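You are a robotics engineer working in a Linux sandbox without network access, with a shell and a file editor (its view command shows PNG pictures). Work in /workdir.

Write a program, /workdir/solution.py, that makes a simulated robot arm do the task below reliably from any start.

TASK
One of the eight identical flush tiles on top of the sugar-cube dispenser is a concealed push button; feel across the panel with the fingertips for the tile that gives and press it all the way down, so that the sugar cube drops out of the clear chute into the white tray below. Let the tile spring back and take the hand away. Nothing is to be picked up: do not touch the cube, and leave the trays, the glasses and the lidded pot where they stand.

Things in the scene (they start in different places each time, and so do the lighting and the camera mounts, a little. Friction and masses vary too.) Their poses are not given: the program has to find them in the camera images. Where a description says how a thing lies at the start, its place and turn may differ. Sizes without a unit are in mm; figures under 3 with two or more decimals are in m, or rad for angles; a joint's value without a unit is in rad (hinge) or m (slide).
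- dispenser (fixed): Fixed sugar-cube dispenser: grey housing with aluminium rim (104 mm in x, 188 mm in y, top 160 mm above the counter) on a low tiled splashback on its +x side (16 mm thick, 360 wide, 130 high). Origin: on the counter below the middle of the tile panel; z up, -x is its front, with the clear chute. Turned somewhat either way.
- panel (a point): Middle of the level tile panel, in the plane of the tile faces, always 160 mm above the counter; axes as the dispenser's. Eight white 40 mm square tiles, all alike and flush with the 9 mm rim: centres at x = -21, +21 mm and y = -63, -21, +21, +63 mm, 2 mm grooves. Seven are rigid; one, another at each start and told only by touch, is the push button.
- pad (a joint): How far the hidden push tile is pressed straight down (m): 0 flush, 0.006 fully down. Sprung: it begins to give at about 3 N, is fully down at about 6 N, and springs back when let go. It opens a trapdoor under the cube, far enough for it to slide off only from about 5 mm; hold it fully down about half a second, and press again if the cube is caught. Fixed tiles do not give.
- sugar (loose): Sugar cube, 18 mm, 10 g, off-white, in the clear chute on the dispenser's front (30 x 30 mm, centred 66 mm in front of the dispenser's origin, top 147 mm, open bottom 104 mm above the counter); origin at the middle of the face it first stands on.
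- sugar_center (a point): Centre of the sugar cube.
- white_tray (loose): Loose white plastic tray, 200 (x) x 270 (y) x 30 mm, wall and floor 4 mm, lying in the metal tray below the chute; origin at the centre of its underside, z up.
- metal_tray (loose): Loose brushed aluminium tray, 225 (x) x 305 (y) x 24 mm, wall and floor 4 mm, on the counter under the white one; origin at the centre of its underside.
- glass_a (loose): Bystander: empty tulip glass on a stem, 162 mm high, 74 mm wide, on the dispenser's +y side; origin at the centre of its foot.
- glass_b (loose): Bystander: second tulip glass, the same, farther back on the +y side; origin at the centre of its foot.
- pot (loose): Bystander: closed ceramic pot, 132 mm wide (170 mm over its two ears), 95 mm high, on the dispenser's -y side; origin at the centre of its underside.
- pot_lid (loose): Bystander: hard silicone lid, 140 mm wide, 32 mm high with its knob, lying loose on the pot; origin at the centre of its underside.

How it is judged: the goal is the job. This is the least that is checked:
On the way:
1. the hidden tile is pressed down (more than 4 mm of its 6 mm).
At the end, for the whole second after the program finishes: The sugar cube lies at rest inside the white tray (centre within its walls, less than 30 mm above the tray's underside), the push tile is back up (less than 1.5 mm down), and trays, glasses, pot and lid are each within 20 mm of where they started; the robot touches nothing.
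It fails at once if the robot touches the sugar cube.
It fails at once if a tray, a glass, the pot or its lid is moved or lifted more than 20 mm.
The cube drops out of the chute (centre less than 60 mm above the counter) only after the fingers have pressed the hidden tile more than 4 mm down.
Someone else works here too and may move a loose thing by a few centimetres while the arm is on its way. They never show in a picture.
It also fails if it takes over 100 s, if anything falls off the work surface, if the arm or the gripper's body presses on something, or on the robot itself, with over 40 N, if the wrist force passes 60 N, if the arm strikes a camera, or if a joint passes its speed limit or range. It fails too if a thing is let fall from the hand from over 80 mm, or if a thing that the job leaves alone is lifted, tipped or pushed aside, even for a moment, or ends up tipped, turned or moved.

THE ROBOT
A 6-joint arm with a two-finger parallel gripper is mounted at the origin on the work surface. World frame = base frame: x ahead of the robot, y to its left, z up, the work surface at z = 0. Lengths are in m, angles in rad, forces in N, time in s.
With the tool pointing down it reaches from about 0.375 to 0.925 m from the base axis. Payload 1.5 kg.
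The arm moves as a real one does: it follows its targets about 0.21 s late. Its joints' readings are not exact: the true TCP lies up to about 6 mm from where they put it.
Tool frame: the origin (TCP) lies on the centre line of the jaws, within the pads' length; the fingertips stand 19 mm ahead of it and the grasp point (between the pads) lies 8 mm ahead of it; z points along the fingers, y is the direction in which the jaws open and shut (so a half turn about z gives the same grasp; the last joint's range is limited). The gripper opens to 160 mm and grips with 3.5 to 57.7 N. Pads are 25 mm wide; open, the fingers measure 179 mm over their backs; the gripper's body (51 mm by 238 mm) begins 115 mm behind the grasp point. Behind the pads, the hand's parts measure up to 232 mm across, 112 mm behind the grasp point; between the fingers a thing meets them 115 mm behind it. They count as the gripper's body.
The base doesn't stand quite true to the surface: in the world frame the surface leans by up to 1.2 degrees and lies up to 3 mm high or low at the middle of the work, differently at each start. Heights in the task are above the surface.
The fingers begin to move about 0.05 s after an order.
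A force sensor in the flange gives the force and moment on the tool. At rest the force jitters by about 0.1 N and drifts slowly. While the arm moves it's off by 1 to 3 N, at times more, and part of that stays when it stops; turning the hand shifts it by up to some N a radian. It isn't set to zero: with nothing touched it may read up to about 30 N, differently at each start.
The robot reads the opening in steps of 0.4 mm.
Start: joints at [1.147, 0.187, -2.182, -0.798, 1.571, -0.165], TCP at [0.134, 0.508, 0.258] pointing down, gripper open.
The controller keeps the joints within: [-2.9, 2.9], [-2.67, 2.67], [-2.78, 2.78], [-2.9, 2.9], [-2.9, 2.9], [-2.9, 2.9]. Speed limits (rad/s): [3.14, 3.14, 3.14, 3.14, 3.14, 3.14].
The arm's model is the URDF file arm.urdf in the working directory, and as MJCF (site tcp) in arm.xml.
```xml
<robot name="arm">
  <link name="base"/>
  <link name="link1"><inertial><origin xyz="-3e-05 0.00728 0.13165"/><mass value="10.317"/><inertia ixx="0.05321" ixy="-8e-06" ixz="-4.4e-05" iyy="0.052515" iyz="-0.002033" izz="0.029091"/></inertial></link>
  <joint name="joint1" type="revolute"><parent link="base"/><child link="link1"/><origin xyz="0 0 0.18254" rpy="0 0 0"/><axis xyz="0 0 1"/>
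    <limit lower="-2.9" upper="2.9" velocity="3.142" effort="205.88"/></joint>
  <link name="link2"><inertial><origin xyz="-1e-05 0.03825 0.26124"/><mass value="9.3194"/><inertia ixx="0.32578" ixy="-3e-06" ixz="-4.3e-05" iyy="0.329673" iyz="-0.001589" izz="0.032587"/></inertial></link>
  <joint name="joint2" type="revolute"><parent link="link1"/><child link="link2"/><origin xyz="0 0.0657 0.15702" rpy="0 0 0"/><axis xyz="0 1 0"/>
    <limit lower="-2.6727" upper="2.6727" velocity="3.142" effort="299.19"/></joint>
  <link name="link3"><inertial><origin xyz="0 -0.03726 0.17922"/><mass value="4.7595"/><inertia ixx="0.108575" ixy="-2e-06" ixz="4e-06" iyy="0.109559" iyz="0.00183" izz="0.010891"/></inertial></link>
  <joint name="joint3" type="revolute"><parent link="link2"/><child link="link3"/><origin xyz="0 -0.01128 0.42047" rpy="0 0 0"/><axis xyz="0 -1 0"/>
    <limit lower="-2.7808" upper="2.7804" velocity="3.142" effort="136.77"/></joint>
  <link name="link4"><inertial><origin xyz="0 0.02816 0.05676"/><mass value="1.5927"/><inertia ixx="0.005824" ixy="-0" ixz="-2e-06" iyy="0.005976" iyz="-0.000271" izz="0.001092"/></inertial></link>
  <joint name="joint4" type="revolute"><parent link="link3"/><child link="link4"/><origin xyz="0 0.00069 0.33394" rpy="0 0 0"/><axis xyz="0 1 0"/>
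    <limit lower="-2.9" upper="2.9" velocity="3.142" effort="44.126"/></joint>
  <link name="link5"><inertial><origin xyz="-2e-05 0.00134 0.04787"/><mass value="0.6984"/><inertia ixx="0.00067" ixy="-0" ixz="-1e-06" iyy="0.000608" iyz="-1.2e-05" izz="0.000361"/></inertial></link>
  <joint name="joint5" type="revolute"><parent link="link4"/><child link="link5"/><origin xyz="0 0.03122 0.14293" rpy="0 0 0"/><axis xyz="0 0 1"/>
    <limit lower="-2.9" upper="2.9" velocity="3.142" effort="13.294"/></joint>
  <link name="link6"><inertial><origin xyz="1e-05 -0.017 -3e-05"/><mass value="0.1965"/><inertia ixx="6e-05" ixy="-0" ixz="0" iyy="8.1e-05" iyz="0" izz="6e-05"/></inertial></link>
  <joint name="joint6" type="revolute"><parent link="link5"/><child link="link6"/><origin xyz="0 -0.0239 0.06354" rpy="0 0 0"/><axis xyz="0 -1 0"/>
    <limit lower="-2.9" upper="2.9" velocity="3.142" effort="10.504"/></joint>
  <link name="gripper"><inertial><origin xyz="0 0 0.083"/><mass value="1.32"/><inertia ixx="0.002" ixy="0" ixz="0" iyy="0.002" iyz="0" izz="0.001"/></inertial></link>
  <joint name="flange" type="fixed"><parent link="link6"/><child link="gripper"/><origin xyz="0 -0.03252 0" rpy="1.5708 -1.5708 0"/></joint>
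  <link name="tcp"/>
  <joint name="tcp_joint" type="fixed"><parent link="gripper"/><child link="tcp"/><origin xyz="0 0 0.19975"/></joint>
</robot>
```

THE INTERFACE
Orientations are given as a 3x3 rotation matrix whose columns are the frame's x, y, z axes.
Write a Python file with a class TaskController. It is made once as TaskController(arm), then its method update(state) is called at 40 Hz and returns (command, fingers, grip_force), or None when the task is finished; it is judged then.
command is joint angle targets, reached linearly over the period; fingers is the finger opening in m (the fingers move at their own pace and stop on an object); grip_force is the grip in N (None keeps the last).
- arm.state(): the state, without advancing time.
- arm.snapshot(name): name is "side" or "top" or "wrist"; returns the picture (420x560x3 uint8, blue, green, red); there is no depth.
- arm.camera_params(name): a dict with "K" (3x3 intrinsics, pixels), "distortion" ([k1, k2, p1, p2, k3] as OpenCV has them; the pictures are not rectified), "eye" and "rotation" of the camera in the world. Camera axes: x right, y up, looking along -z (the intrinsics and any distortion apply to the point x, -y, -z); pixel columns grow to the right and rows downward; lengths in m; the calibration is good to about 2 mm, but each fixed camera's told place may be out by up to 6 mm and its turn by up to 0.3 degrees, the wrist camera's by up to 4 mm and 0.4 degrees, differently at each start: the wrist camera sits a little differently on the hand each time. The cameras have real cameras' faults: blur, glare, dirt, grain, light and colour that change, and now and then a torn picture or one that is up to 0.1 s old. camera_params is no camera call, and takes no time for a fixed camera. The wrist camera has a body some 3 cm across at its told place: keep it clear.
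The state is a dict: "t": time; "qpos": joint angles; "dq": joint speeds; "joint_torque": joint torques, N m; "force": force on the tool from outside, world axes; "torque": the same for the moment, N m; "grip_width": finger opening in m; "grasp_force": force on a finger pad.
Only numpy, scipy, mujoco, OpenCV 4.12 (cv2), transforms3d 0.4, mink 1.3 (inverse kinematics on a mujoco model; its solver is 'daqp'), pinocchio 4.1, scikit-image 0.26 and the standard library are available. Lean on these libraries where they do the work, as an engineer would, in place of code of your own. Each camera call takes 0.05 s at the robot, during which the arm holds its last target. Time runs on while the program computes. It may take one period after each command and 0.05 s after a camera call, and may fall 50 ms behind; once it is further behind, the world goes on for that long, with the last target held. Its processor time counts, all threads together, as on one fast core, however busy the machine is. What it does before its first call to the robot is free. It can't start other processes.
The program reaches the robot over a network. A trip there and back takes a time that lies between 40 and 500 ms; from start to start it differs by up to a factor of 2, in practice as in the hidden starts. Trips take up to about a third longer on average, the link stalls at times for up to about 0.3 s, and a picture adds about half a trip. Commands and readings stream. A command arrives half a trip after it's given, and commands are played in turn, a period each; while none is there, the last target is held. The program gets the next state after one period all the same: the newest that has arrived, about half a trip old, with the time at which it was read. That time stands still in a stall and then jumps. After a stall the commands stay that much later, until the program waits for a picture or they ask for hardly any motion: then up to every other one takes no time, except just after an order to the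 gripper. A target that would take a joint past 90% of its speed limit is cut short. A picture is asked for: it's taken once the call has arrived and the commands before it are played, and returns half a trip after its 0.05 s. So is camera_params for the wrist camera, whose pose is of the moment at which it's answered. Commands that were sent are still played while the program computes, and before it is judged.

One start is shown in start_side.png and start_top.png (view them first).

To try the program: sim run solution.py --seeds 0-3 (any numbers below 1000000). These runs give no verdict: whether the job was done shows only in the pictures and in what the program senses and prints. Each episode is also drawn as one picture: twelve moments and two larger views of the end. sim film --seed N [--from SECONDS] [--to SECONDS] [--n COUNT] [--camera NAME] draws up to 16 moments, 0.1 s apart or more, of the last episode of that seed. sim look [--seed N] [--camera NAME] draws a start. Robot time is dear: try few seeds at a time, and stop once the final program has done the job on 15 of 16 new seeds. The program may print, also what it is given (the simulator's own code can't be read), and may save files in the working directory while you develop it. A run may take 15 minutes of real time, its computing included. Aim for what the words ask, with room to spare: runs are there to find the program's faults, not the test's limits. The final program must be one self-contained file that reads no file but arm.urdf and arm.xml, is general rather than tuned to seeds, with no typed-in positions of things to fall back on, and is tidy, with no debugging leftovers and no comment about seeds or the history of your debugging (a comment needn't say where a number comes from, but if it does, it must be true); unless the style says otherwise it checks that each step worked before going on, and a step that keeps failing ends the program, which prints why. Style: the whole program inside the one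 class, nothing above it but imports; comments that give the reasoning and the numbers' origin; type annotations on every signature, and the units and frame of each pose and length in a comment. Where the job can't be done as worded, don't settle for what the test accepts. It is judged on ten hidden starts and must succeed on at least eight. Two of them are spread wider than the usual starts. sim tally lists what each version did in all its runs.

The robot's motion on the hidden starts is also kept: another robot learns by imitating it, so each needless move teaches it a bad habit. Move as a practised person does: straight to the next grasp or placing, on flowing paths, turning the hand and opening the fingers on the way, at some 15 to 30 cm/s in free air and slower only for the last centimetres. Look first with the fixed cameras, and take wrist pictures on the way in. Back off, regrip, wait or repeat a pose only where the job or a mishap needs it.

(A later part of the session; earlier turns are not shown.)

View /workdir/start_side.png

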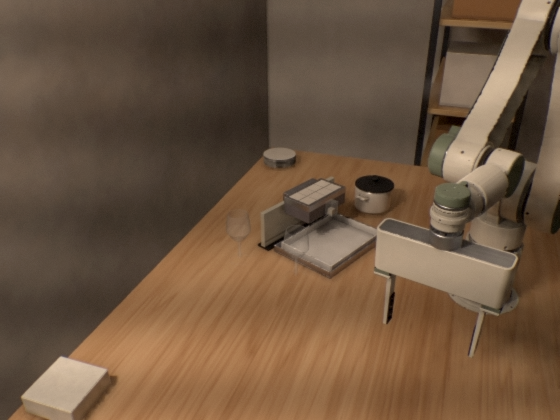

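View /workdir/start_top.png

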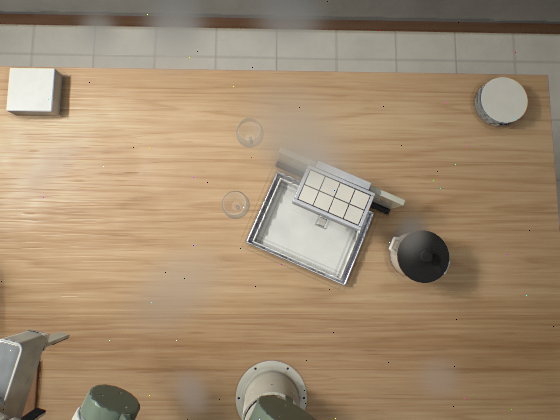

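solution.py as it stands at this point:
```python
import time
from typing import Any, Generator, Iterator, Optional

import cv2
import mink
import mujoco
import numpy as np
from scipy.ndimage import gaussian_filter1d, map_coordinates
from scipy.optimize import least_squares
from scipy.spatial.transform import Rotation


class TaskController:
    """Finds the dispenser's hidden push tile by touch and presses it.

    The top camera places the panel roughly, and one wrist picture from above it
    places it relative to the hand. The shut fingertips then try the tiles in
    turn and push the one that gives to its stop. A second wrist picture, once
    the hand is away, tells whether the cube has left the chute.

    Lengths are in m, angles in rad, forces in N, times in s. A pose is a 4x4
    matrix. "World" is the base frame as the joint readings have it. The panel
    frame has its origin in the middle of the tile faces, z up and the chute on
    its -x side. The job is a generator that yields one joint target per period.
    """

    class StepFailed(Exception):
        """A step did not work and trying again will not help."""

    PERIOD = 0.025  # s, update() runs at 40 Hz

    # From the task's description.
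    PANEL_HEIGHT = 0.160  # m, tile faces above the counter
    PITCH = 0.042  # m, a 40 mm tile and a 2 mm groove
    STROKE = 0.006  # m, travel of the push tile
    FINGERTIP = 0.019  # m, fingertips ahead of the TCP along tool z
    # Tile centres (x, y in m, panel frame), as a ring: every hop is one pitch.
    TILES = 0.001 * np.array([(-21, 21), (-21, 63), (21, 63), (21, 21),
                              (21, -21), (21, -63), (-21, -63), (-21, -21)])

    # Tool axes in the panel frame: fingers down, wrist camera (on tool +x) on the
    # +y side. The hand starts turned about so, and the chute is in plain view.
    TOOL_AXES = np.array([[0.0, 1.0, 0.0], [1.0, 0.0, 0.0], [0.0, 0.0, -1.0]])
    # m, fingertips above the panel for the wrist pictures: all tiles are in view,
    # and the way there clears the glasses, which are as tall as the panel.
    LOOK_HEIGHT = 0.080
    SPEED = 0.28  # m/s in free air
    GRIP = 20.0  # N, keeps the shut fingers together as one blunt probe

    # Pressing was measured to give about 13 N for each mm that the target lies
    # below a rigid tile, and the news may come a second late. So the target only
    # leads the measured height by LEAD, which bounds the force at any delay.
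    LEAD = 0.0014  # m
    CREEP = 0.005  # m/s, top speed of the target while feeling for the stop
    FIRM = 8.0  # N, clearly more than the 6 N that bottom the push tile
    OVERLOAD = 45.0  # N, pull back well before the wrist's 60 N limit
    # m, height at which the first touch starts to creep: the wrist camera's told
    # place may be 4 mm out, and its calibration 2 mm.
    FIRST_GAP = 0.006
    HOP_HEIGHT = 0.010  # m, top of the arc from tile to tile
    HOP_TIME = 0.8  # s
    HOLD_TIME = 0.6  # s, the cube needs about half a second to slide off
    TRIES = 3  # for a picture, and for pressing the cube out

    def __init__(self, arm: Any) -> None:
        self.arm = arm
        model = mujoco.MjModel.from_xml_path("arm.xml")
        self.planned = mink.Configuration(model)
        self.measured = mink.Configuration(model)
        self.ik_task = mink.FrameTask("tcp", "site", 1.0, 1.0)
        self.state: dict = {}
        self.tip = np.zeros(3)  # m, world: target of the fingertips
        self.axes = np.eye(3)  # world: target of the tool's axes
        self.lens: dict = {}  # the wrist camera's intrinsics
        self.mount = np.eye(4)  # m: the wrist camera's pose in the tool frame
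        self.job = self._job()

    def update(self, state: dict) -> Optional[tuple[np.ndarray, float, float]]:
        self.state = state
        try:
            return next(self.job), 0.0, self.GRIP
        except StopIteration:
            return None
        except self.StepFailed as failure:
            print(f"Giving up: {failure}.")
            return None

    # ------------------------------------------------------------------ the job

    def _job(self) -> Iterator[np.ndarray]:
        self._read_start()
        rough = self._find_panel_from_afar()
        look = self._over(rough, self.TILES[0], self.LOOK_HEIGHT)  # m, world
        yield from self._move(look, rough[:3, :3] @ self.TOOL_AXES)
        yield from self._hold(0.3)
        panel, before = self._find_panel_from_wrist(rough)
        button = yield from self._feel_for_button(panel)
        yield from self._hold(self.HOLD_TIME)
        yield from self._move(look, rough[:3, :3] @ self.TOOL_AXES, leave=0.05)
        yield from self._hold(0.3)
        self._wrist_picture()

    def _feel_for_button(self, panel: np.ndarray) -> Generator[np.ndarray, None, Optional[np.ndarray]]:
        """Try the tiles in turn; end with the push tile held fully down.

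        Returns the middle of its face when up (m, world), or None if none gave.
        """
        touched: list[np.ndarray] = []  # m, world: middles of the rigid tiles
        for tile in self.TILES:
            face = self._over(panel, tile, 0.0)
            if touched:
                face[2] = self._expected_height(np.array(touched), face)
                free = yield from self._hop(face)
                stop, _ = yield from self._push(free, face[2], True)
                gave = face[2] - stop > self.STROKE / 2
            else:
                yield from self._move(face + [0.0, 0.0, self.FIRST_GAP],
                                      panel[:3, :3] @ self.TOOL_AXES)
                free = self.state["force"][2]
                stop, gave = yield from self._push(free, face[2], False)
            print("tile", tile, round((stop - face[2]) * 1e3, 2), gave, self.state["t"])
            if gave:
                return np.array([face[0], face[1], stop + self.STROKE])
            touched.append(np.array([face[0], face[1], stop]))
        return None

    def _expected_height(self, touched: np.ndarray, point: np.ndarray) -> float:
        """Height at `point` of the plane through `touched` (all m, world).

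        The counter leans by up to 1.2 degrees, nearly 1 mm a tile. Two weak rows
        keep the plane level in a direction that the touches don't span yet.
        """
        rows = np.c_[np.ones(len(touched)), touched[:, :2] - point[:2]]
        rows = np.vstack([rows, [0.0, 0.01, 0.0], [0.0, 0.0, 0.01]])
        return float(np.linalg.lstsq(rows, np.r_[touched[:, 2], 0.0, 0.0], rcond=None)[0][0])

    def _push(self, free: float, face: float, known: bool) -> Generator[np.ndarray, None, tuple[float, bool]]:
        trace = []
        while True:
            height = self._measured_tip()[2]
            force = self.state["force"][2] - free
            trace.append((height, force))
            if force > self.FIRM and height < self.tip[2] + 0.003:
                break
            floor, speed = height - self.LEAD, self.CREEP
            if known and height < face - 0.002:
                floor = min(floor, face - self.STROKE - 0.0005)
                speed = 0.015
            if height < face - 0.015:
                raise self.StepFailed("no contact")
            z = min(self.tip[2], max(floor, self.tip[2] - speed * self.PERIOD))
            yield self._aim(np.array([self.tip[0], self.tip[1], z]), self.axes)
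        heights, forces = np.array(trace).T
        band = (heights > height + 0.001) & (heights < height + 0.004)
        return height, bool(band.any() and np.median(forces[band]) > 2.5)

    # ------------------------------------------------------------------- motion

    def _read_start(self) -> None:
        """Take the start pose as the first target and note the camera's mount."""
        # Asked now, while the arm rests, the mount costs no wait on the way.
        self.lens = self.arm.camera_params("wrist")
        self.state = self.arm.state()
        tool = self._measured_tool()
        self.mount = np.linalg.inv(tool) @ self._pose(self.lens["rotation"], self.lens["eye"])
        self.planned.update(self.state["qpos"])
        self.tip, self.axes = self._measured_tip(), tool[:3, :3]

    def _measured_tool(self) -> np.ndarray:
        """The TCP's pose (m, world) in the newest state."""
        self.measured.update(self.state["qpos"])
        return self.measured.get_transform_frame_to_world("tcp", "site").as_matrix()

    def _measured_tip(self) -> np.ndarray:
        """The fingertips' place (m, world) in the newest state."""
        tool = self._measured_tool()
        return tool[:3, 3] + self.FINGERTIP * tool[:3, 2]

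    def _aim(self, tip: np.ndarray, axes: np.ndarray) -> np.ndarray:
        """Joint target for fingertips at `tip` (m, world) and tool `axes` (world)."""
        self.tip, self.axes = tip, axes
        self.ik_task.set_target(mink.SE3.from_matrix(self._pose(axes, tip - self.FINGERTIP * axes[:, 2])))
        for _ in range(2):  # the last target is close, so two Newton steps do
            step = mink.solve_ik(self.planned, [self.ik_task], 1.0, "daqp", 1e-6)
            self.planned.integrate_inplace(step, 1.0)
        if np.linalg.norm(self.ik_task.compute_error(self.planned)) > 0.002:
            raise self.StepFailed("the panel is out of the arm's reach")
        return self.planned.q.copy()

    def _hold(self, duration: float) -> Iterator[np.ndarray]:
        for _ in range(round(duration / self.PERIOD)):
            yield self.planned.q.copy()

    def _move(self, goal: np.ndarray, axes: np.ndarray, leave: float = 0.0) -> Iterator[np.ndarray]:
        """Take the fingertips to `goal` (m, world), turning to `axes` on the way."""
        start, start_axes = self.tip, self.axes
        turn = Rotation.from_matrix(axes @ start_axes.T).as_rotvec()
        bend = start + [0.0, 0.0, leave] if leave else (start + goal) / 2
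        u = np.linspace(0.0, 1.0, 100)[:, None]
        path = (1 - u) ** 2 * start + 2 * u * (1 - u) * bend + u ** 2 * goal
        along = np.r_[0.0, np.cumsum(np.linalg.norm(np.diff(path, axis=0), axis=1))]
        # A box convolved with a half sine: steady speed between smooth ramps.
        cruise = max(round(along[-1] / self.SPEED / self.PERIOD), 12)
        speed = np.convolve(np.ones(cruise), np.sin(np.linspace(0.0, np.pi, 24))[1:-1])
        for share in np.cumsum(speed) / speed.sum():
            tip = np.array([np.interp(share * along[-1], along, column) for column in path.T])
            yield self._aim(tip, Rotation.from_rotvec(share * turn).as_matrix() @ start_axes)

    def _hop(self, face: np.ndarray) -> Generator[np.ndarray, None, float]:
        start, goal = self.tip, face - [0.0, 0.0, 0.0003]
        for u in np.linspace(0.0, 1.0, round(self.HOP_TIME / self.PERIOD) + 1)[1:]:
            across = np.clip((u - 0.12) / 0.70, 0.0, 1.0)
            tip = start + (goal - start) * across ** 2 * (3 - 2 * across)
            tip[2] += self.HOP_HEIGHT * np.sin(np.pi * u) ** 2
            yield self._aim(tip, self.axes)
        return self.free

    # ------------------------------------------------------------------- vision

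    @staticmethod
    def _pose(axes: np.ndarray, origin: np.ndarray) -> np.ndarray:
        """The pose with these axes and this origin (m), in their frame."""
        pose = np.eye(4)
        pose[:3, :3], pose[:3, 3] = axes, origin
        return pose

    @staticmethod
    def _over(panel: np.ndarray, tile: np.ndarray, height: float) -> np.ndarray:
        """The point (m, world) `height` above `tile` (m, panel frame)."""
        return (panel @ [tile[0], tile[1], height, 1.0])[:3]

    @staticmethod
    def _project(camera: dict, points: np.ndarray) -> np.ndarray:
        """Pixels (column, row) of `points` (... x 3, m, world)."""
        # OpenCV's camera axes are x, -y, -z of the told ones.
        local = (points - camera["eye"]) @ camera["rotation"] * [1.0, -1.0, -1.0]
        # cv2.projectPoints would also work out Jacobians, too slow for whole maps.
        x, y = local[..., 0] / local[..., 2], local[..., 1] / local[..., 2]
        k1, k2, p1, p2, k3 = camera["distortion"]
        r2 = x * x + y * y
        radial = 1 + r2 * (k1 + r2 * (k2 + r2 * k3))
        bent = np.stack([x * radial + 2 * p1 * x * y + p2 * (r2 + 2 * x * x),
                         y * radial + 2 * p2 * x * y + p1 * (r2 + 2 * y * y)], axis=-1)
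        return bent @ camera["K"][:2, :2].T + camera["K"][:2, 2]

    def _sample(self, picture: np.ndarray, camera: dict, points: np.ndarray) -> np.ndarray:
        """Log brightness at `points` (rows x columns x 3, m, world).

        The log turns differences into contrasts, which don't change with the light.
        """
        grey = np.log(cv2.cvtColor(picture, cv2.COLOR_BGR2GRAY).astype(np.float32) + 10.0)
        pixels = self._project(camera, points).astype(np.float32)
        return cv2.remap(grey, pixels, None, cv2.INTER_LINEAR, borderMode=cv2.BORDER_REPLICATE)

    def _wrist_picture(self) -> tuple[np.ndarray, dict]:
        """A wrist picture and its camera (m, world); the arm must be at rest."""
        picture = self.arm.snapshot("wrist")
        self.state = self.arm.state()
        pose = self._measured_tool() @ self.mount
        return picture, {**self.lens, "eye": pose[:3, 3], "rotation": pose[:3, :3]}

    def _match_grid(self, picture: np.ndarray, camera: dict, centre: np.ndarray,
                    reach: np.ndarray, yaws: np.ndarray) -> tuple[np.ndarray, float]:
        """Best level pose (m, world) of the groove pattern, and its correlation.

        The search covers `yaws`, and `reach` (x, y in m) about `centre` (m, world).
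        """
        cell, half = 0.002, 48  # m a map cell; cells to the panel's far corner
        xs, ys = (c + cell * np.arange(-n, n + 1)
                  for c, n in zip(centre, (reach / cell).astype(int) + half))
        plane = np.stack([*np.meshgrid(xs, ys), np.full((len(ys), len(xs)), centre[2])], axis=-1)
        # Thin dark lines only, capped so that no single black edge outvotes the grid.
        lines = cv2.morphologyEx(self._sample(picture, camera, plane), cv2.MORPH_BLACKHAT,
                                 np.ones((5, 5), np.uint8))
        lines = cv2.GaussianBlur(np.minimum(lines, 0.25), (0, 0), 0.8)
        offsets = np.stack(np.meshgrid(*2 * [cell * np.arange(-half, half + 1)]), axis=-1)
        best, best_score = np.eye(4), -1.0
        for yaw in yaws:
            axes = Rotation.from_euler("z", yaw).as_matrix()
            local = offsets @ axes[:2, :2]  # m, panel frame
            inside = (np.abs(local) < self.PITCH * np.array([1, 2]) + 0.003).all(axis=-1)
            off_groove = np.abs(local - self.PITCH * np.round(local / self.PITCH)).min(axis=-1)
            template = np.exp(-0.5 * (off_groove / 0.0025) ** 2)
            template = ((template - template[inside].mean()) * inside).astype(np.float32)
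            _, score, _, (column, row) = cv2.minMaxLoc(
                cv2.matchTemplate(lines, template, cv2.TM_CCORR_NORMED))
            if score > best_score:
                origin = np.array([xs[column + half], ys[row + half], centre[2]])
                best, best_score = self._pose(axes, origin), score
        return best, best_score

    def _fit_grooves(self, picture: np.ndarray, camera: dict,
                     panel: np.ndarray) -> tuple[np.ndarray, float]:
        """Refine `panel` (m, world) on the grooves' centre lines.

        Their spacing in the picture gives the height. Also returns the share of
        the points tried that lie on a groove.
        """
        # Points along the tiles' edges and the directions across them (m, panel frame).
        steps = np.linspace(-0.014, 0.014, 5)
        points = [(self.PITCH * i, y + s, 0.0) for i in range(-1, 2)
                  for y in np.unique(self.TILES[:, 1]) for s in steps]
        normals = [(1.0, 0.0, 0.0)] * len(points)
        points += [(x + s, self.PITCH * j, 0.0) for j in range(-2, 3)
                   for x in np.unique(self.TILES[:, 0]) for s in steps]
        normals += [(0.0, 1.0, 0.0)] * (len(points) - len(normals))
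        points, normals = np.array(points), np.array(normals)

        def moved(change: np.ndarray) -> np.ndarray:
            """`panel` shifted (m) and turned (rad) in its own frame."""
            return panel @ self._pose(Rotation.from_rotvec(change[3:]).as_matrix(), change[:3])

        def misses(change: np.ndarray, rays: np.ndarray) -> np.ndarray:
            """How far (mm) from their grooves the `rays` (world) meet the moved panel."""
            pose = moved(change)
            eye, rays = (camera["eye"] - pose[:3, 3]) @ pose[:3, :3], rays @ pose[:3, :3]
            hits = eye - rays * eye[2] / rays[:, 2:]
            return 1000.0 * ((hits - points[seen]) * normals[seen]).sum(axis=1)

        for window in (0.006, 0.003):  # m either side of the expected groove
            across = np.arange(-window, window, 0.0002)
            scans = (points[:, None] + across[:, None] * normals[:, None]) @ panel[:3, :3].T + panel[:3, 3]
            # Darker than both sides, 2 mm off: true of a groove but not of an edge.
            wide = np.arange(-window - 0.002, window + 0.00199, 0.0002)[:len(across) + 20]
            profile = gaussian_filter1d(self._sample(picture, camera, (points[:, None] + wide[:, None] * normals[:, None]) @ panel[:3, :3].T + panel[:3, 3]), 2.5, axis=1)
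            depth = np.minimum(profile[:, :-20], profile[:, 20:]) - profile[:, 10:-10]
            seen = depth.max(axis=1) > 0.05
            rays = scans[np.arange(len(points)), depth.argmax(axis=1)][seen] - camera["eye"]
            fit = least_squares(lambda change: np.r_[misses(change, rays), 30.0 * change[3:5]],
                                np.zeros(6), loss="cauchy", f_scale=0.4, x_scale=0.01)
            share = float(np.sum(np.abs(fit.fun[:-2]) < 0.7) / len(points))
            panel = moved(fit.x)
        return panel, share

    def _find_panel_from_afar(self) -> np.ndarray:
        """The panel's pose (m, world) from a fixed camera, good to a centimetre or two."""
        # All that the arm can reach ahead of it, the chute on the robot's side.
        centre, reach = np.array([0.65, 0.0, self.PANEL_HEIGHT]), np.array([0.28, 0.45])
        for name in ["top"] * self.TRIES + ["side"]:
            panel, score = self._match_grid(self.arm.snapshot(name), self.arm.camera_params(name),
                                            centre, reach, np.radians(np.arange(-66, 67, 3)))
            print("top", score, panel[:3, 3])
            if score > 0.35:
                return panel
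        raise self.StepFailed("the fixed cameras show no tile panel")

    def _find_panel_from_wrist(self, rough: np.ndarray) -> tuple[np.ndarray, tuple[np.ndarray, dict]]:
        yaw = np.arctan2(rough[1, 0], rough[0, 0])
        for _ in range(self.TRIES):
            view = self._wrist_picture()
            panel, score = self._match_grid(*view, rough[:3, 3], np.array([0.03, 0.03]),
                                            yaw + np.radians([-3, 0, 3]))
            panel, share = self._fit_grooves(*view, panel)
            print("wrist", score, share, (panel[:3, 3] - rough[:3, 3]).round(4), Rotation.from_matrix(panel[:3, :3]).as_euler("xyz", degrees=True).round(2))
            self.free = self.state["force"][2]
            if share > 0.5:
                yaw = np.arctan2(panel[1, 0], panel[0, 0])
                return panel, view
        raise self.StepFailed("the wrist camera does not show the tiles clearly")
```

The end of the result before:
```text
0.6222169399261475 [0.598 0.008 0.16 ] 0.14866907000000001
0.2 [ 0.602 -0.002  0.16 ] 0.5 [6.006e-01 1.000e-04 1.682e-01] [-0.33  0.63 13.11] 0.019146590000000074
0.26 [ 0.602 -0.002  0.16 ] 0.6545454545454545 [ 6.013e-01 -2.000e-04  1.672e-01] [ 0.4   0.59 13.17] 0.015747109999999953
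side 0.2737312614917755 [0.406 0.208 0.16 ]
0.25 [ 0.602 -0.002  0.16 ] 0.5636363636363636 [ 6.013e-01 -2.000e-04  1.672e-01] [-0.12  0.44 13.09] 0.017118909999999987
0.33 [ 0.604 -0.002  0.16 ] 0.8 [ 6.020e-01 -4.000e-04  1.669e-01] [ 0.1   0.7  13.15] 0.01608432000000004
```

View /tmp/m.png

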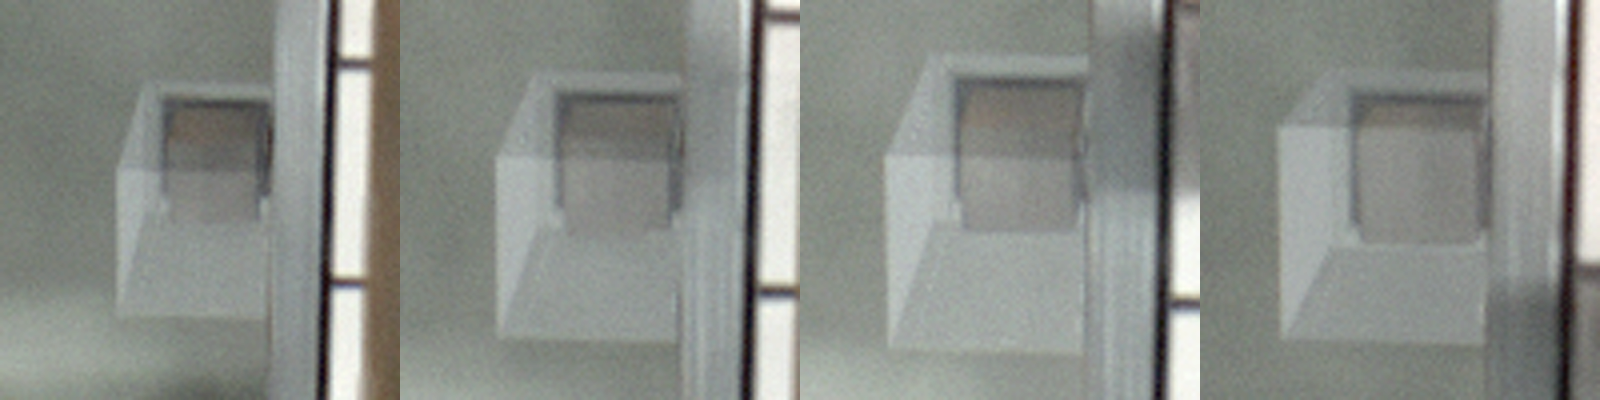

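```bash
cd /workdir; python3 - <<'E'
s=open('solution.py').read()
s=s.replace("""[(-21, 21), (-21, 63), (21, 63), (21, 21),
                              (21, -21), (21, -63), (-21, -63), (-21, -21)]""","""[(-21, -21), (-21, -63), (21, -63), (21, -21),
                              (21, 21), (21, 63), (-21, 63), (-21, 21)]""")
s=s.replace("""            trace.append((height, force))
""","""            if np.linalg.norm(self._measured_tip()[:2] - self.tip[:2]) > 0.005:
                yield self.planned.q.copy()
                continue
            trace.append((height, force))
""")
s=s.replace("face - [0.0, 0.0, 0.0003]","face - [0.0, 0.0, 0.0007]")
s=s.replace("free = self.state[\"force\"][2]\n                stop","free = self.free\n                stop")
open('solution.py','w').write(s)
E
cat > dev/wrap.txt <<'E'


import pickle as _pk, glob as _gl
_Base = TaskController
class _Arm:
    def __init__(s, a): s.a=a; s.pics=[]
    def state(s): return s.a.state()
    def camera_params(s,n): return s.a.camera_params(n)
    def snapshot(s,n):
        im=s.a.snapshot(n)
        if n!='wrist': s.pics.append((n,im,s.a.camera_params(n)))
        return im
class TaskController(_Base):
    def __init__(s,a):
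        s._log=[]; super().__init__(_Arm(a))
    def _wrist_picture(s):
        v=super()._wrist_picture(); s.arm.pics.append(('wrist',)+v); return v
    def update(s,st):
        r=super().update(st)
        s._log.append((st['t'],*s.tip,*s._measured_tip(),*st['force']))
        if r is None:
            f='dev/log_%03d.pkl'%(int(st['force'][0]*1e6)%1000); print(f)
            _pk.dump((np.array(s._log),s.arm.pics),open(f,'wb'))
        return r
E
cat solution.py dev/wrap.txt > dev/logged.py; sim run dev/logged.py --seeds 1-3
```

```text
seed 1: ran (20.15 s, 0.17 s of it while the program computed)
  peaks (forces smoothed over 0.04 s; joint_speed as a share of its limit): {'wrist_N': 21.7, 'joint_speed': 0.28}
  printed:
    top 0.6230573058128357 [0.598 0.008 0.16 ]
    wrist 0.3887467682361603 0.8636363636363636 [ 0.0052 -0.0093  0.0075] [-0.02  0.37 13.18]
    tile [-0.021 -0.021] -3.47 False 11.025
    tile [-0.021 -0.063] -0.06 False 12.3833
    tile [ 0.021 -0.063] -6.43 True 16.2667
    dev/log_544.pkl
seed 2: ran (15.61 s, 0.17 s of it while the program computed)
  peaks (forces smoothed over 0.04 s; joint_speed as a share of its limit): {'wrist_N': 22.43, 'joint_speed': 0.22}
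  printed:
    top 0.5475939512252808 [ 0.576 -0.024  0.16 ]
    wrist 0.5051531195640564 0.8636363636363636 [-0.0032 -0.0025  0.0059] [  1.53  -1.28 -13.71]
    tile [-0.021 -0.021] -2.08 False 8.8167
    tile [-0.021 -0.063] -6.65 True 12.0583
    dev/log_405.pkl
seed 3: ran (18.32 s, 0.17 s of it while the program computed)
  peaks (forces smoothed over 0.04 s; joint_speed as a share of its limit): {'wrist_N': 18.82, 'joint_speed': 0.24}
  printed:
    top 0.5655569434165955 [ 0.612 -0.194  0.16 ]
    wrist 0.45025405287742615 0.8636363636363636 [0.0029 0.0042 0.0059] [  0.92  -2.52 -12.05]
    tile [-0.021 -0.021] -3.46 False 10.2583
    tile [-0.021 -0.063] -0.33 False 11.975
    tile [ 0.021 -0.063] -5.02 True 14.675
    dev/log_794.pkl
seed 1 drawn, picture: /workdir/pics/film_5_1.png
seed 2 drawn, picture: /workdir/pics/film_5_2.png
seed 3 drawn, picture: /workdir/pics/film_5_3.png
3 run
```

```bash
cd /workdir; cat > dev/t4.py <<'E'
import sys,pickle,cv2,numpy as np
rows=[]
for f in sys.argv[1:]:
    L,p=pickle.load(open(f,'rb'));W=[x[1] for x in p if x[0]=='wrist'];rows.append(np.hstack([W[0],W[-1]]))
cv2.imwrite('/tmp/m.png',np.vstack(rows))
E
python3 dev/t4.py dev/log_544.pkl dev/log_405.pkl dev/log_794.pkl
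cat > dev/plot.py <<'E'
import sys,pickle,cv2,numpy as np
rows=[]
for f in sys.argv[1:]:
    L,p=pickle.load(open(f,'rb'));im=np.full((330,1600,3),255,np.uint8);T=L[-1,0]
    def pl(y,c): cv2.polylines(im,[np.c_[L[:,0]/T*1590,np.clip(y,-5,335)].astype(np.int32)],False,c,1,cv2.LINE_AA)
    for t in range(int(T)+1): cv2.line(im,(int(t/T*1590),0),(int(t/T*1590),330),(225,)*3)
    z0=L[:,6].min()
    for k in range(0,330,50): cv2.line(im,(0,k),(1600,k),(225,)*3)
    pl(250-(L[:,3]-z0)*1e4,(255,0,0));pl(250-(L[:,6]-z0)*1e4,(0,140,0));pl(300-(L[:,9]-L[0,9])*5,(0,0,255))
    pl(300-np.linalg.norm(L[:,7:9]-L[0,7:9],axis=1)*5,(200,0,200))
    rows.append(im)
cv2.imwrite('/tmp/p.png',np.vstack(rows))
E
python3 dev/plot.py dev/log_544.pkl dev/log_405.pkl dev/log_794.pkl
```

View /tmp/m.png

View /tmp/p.png

View /workdir/pics/film_5_1.png

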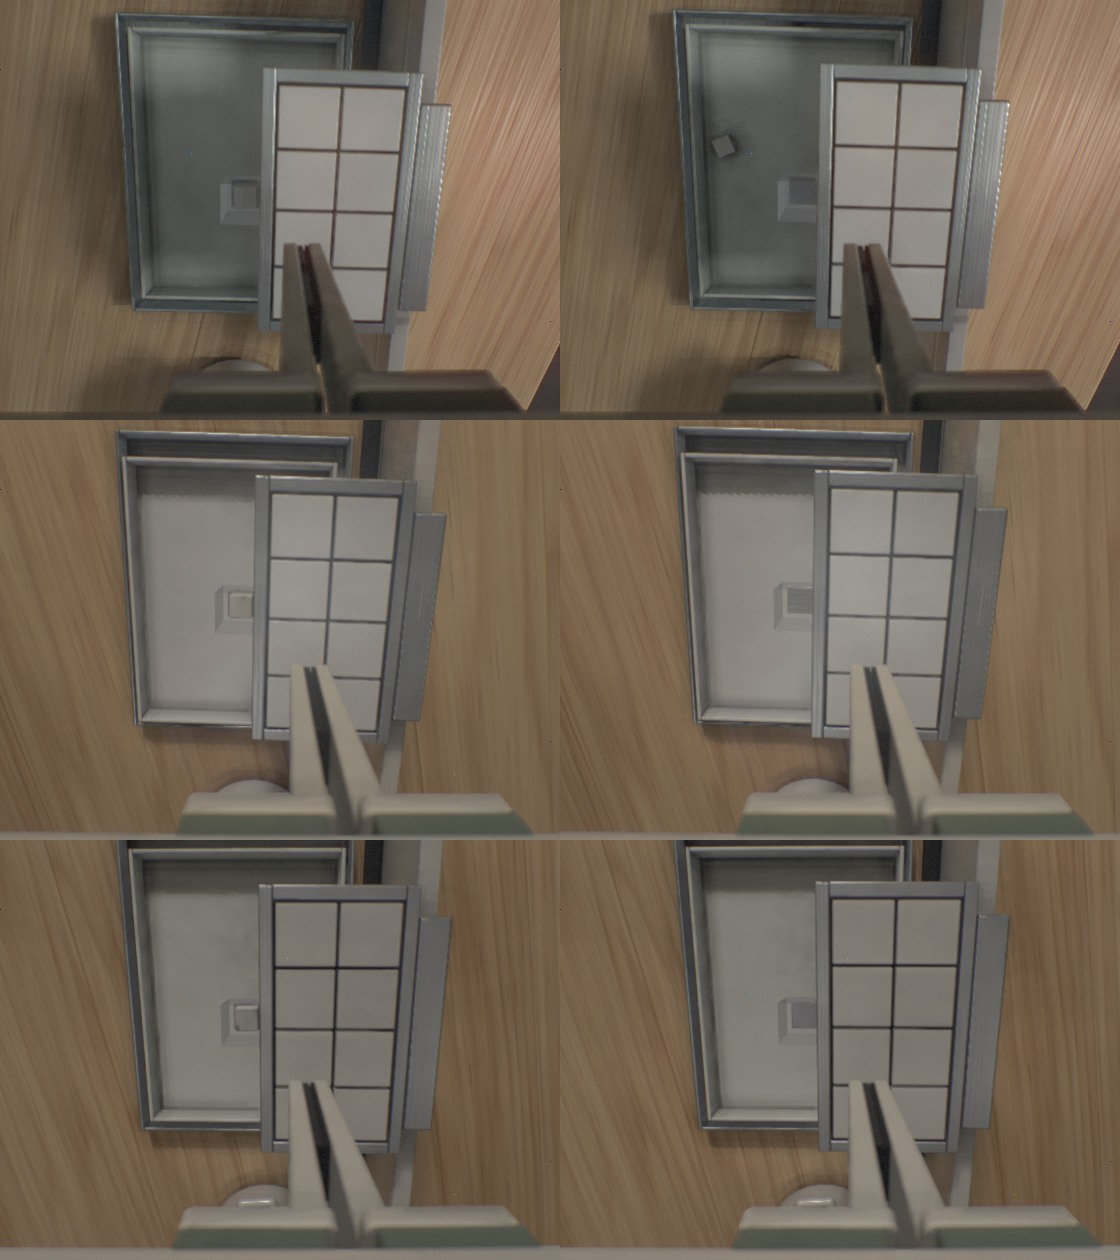

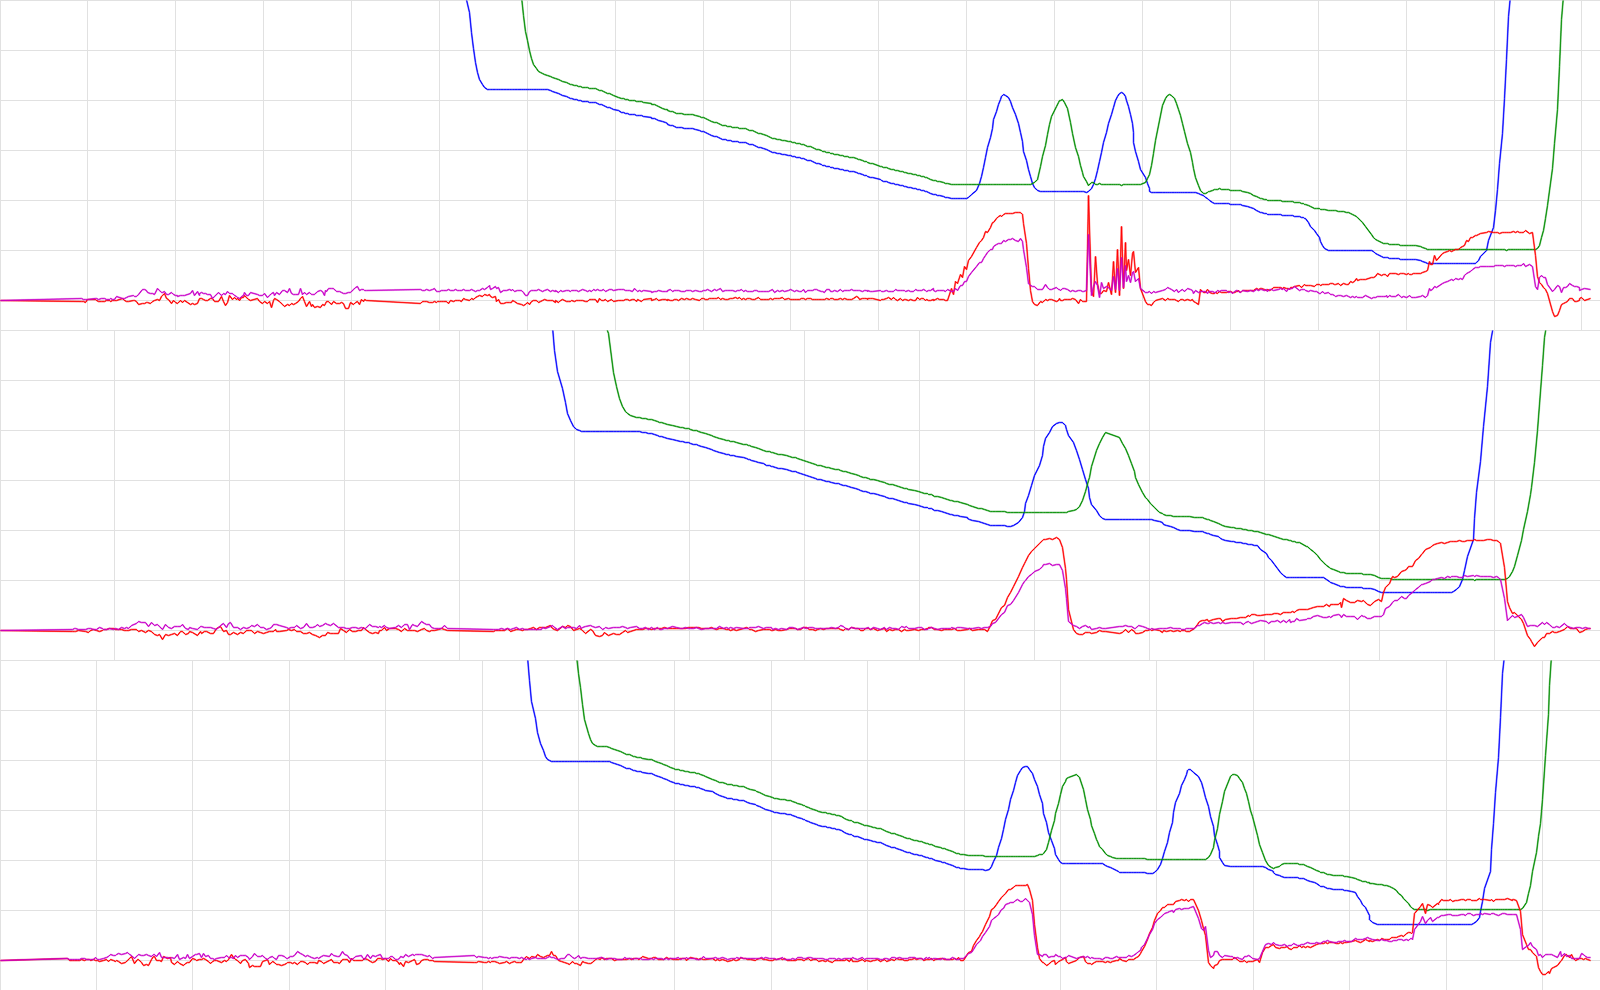

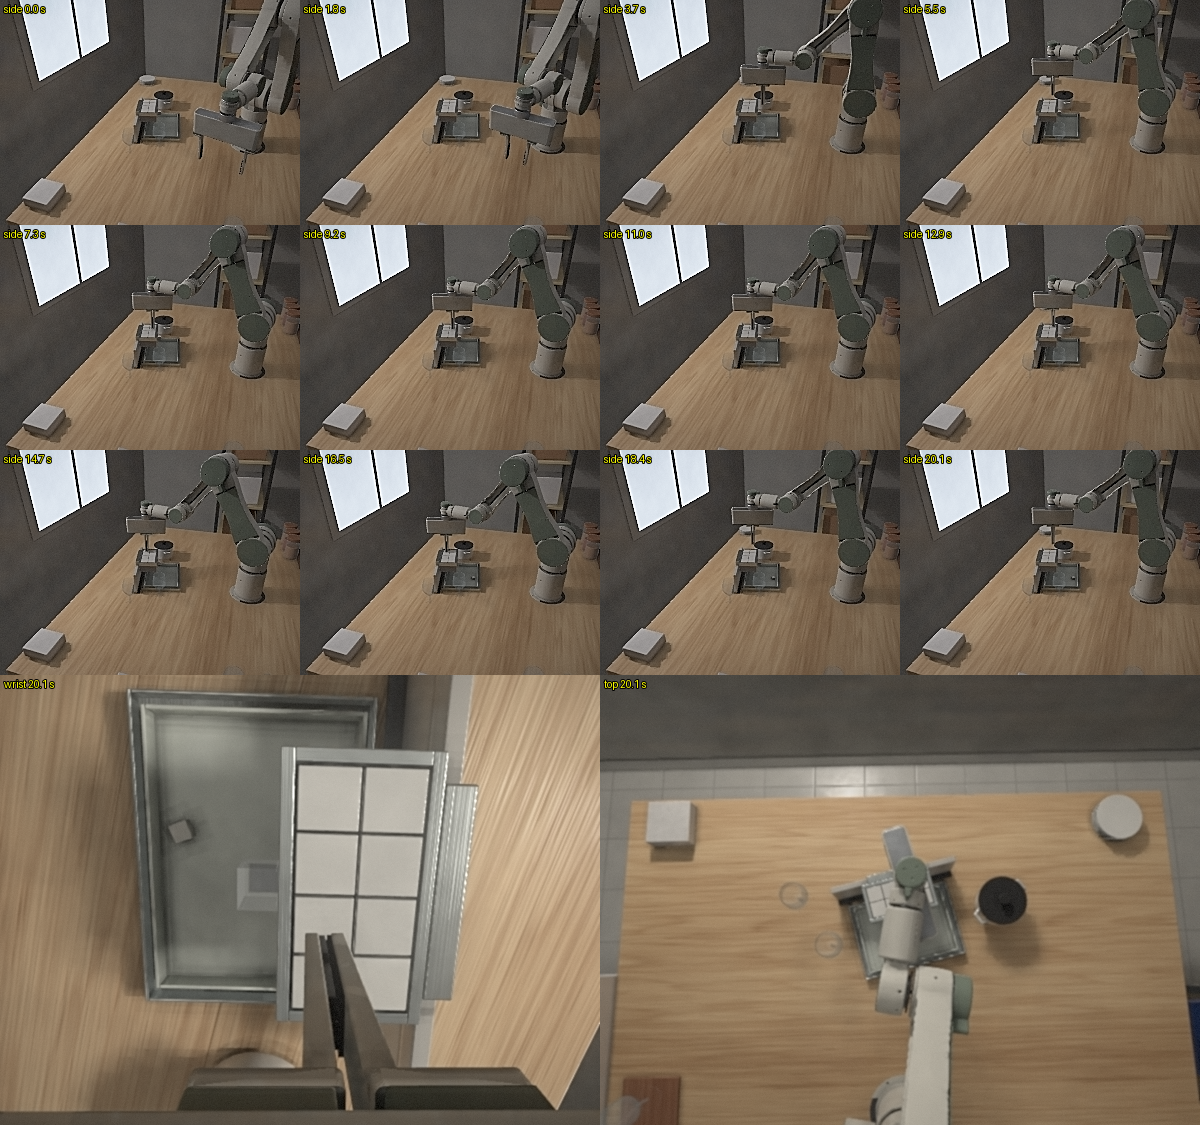

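```bash
cd /workdir; cat > dev/t5.py <<'E'
import sys,pickle,time;sys.path.insert(0,'.')
from solution import *
c=TaskController(None);rows=[]
for f in sys.argv[1:]:
    L,p=pickle.load(open(f,'rb'))
    rough,s=c._match_grid(*p[0][1:],np.array([.65,0,.16]),np.array([.28,.45]),np.radians(np.arange(-66,67,3)))
    yaw=np.arctan2(rough[1,0],rough[0,0]);Z=[]
    W=[x[1:] for x in p if x[0]=='wrist']
    for im,cam in (W[0],W[-1]):
        P,s=c._match_grid(im,cam,rough[:3,3],np.array([.03,.03]),yaw+np.radians([-3,0,3]));P,sh=c._fit_grooves(im,cam,P)
        print(f,round(s,2),round(sh,2),P[:3,3].round(4),Rotation.from_matrix(P[:3,:3]).as_euler('xyz',degrees=True).round(2),cam['eye'].round(4))
        a=np.arange(-.03,.03,.0005);X,Y=np.meshgrid(a-.066,-a)
        Z.append(c._sample(im,cam,np.stack([X,Y,X*0-.035],-1)@P[:3,:3].T+P[:3,3]))
    Z=[z-np.median(z) for z in Z];Z.append(Z[0]-Z[1])
    rows.append(cv2.resize(np.clip(128+np.hstack(Z)*400,0,255).astype(np.uint8),None,fx=3,fy=3))
cv2.imwrite('/tmp/m.png',np.vstack(rows))
E
python3 dev/t5.py dev/log_544.pkl dev/log_405.pkl dev/log_794.pkl; sim film --seed 2 --from 10.9 --to 12.4 --n 12 --camera side;  sim film --seed 3 --from 13.8 --to 16 --n 4 --camera side
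```

View /tmp/m.png

```text
dev/log_544.pkl 0.39 0.86 [ 0.6032 -0.0013  0.1675] [-0.02  0.37 13.18] [0.5487 0.0535 0.4407]
dev/log_544.pkl 0.38 0.86 [ 6.015e-01 -3.000e-04  1.677e-01] [-0.06  0.26 13.17] [0.5495 0.0526 0.4401]
dev/log_405.pkl 0.51 0.86 [ 0.5728 -0.0265  0.1659] [  1.53  -1.28 -13.71] [0.5524 0.0389 0.4407]
dev/log_405.pkl 0.49 0.87 [ 0.5726 -0.0251  0.1666] [  1.29  -1.32 -13.72] [0.5526 0.0374 0.4394]
dev/log_794.pkl 0.45 0.86 [ 0.6149 -0.1898  0.1659] [  0.92  -2.52 -12.05] [ 0.5884 -0.1311  0.4408]
dev/log_794.pkl 0.45 0.86 [ 0.6138 -0.1888  0.166 ] [  0.77  -2.49 -12.05] [ 0.5891 -0.1323  0.4398]
picture: /workdir/pics/part_0_2.png
picture: /workdir/pics/part_1_3.png
```

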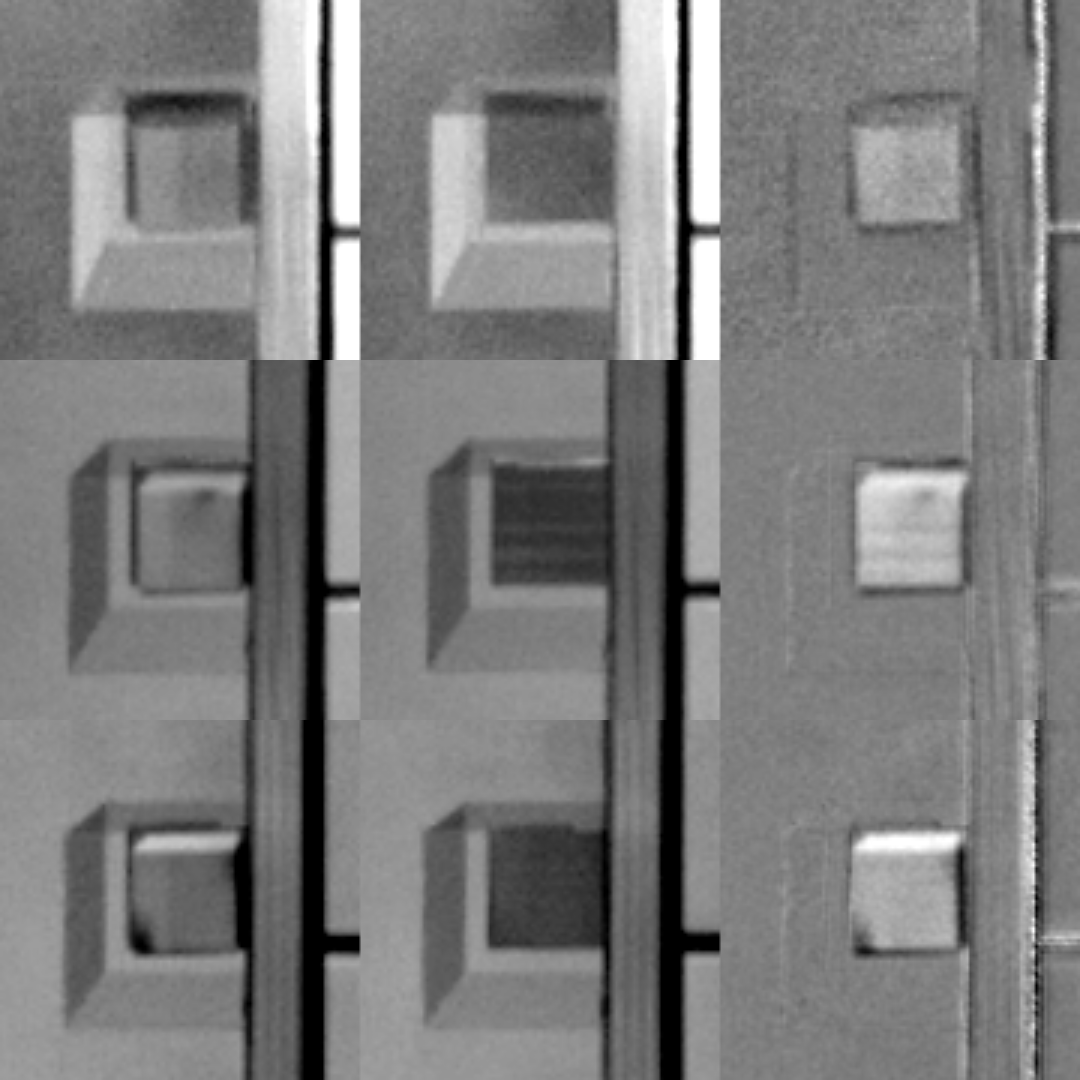

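View /workdir/pics/part_0_2.png

View /workdir/pics/part_1_3.png

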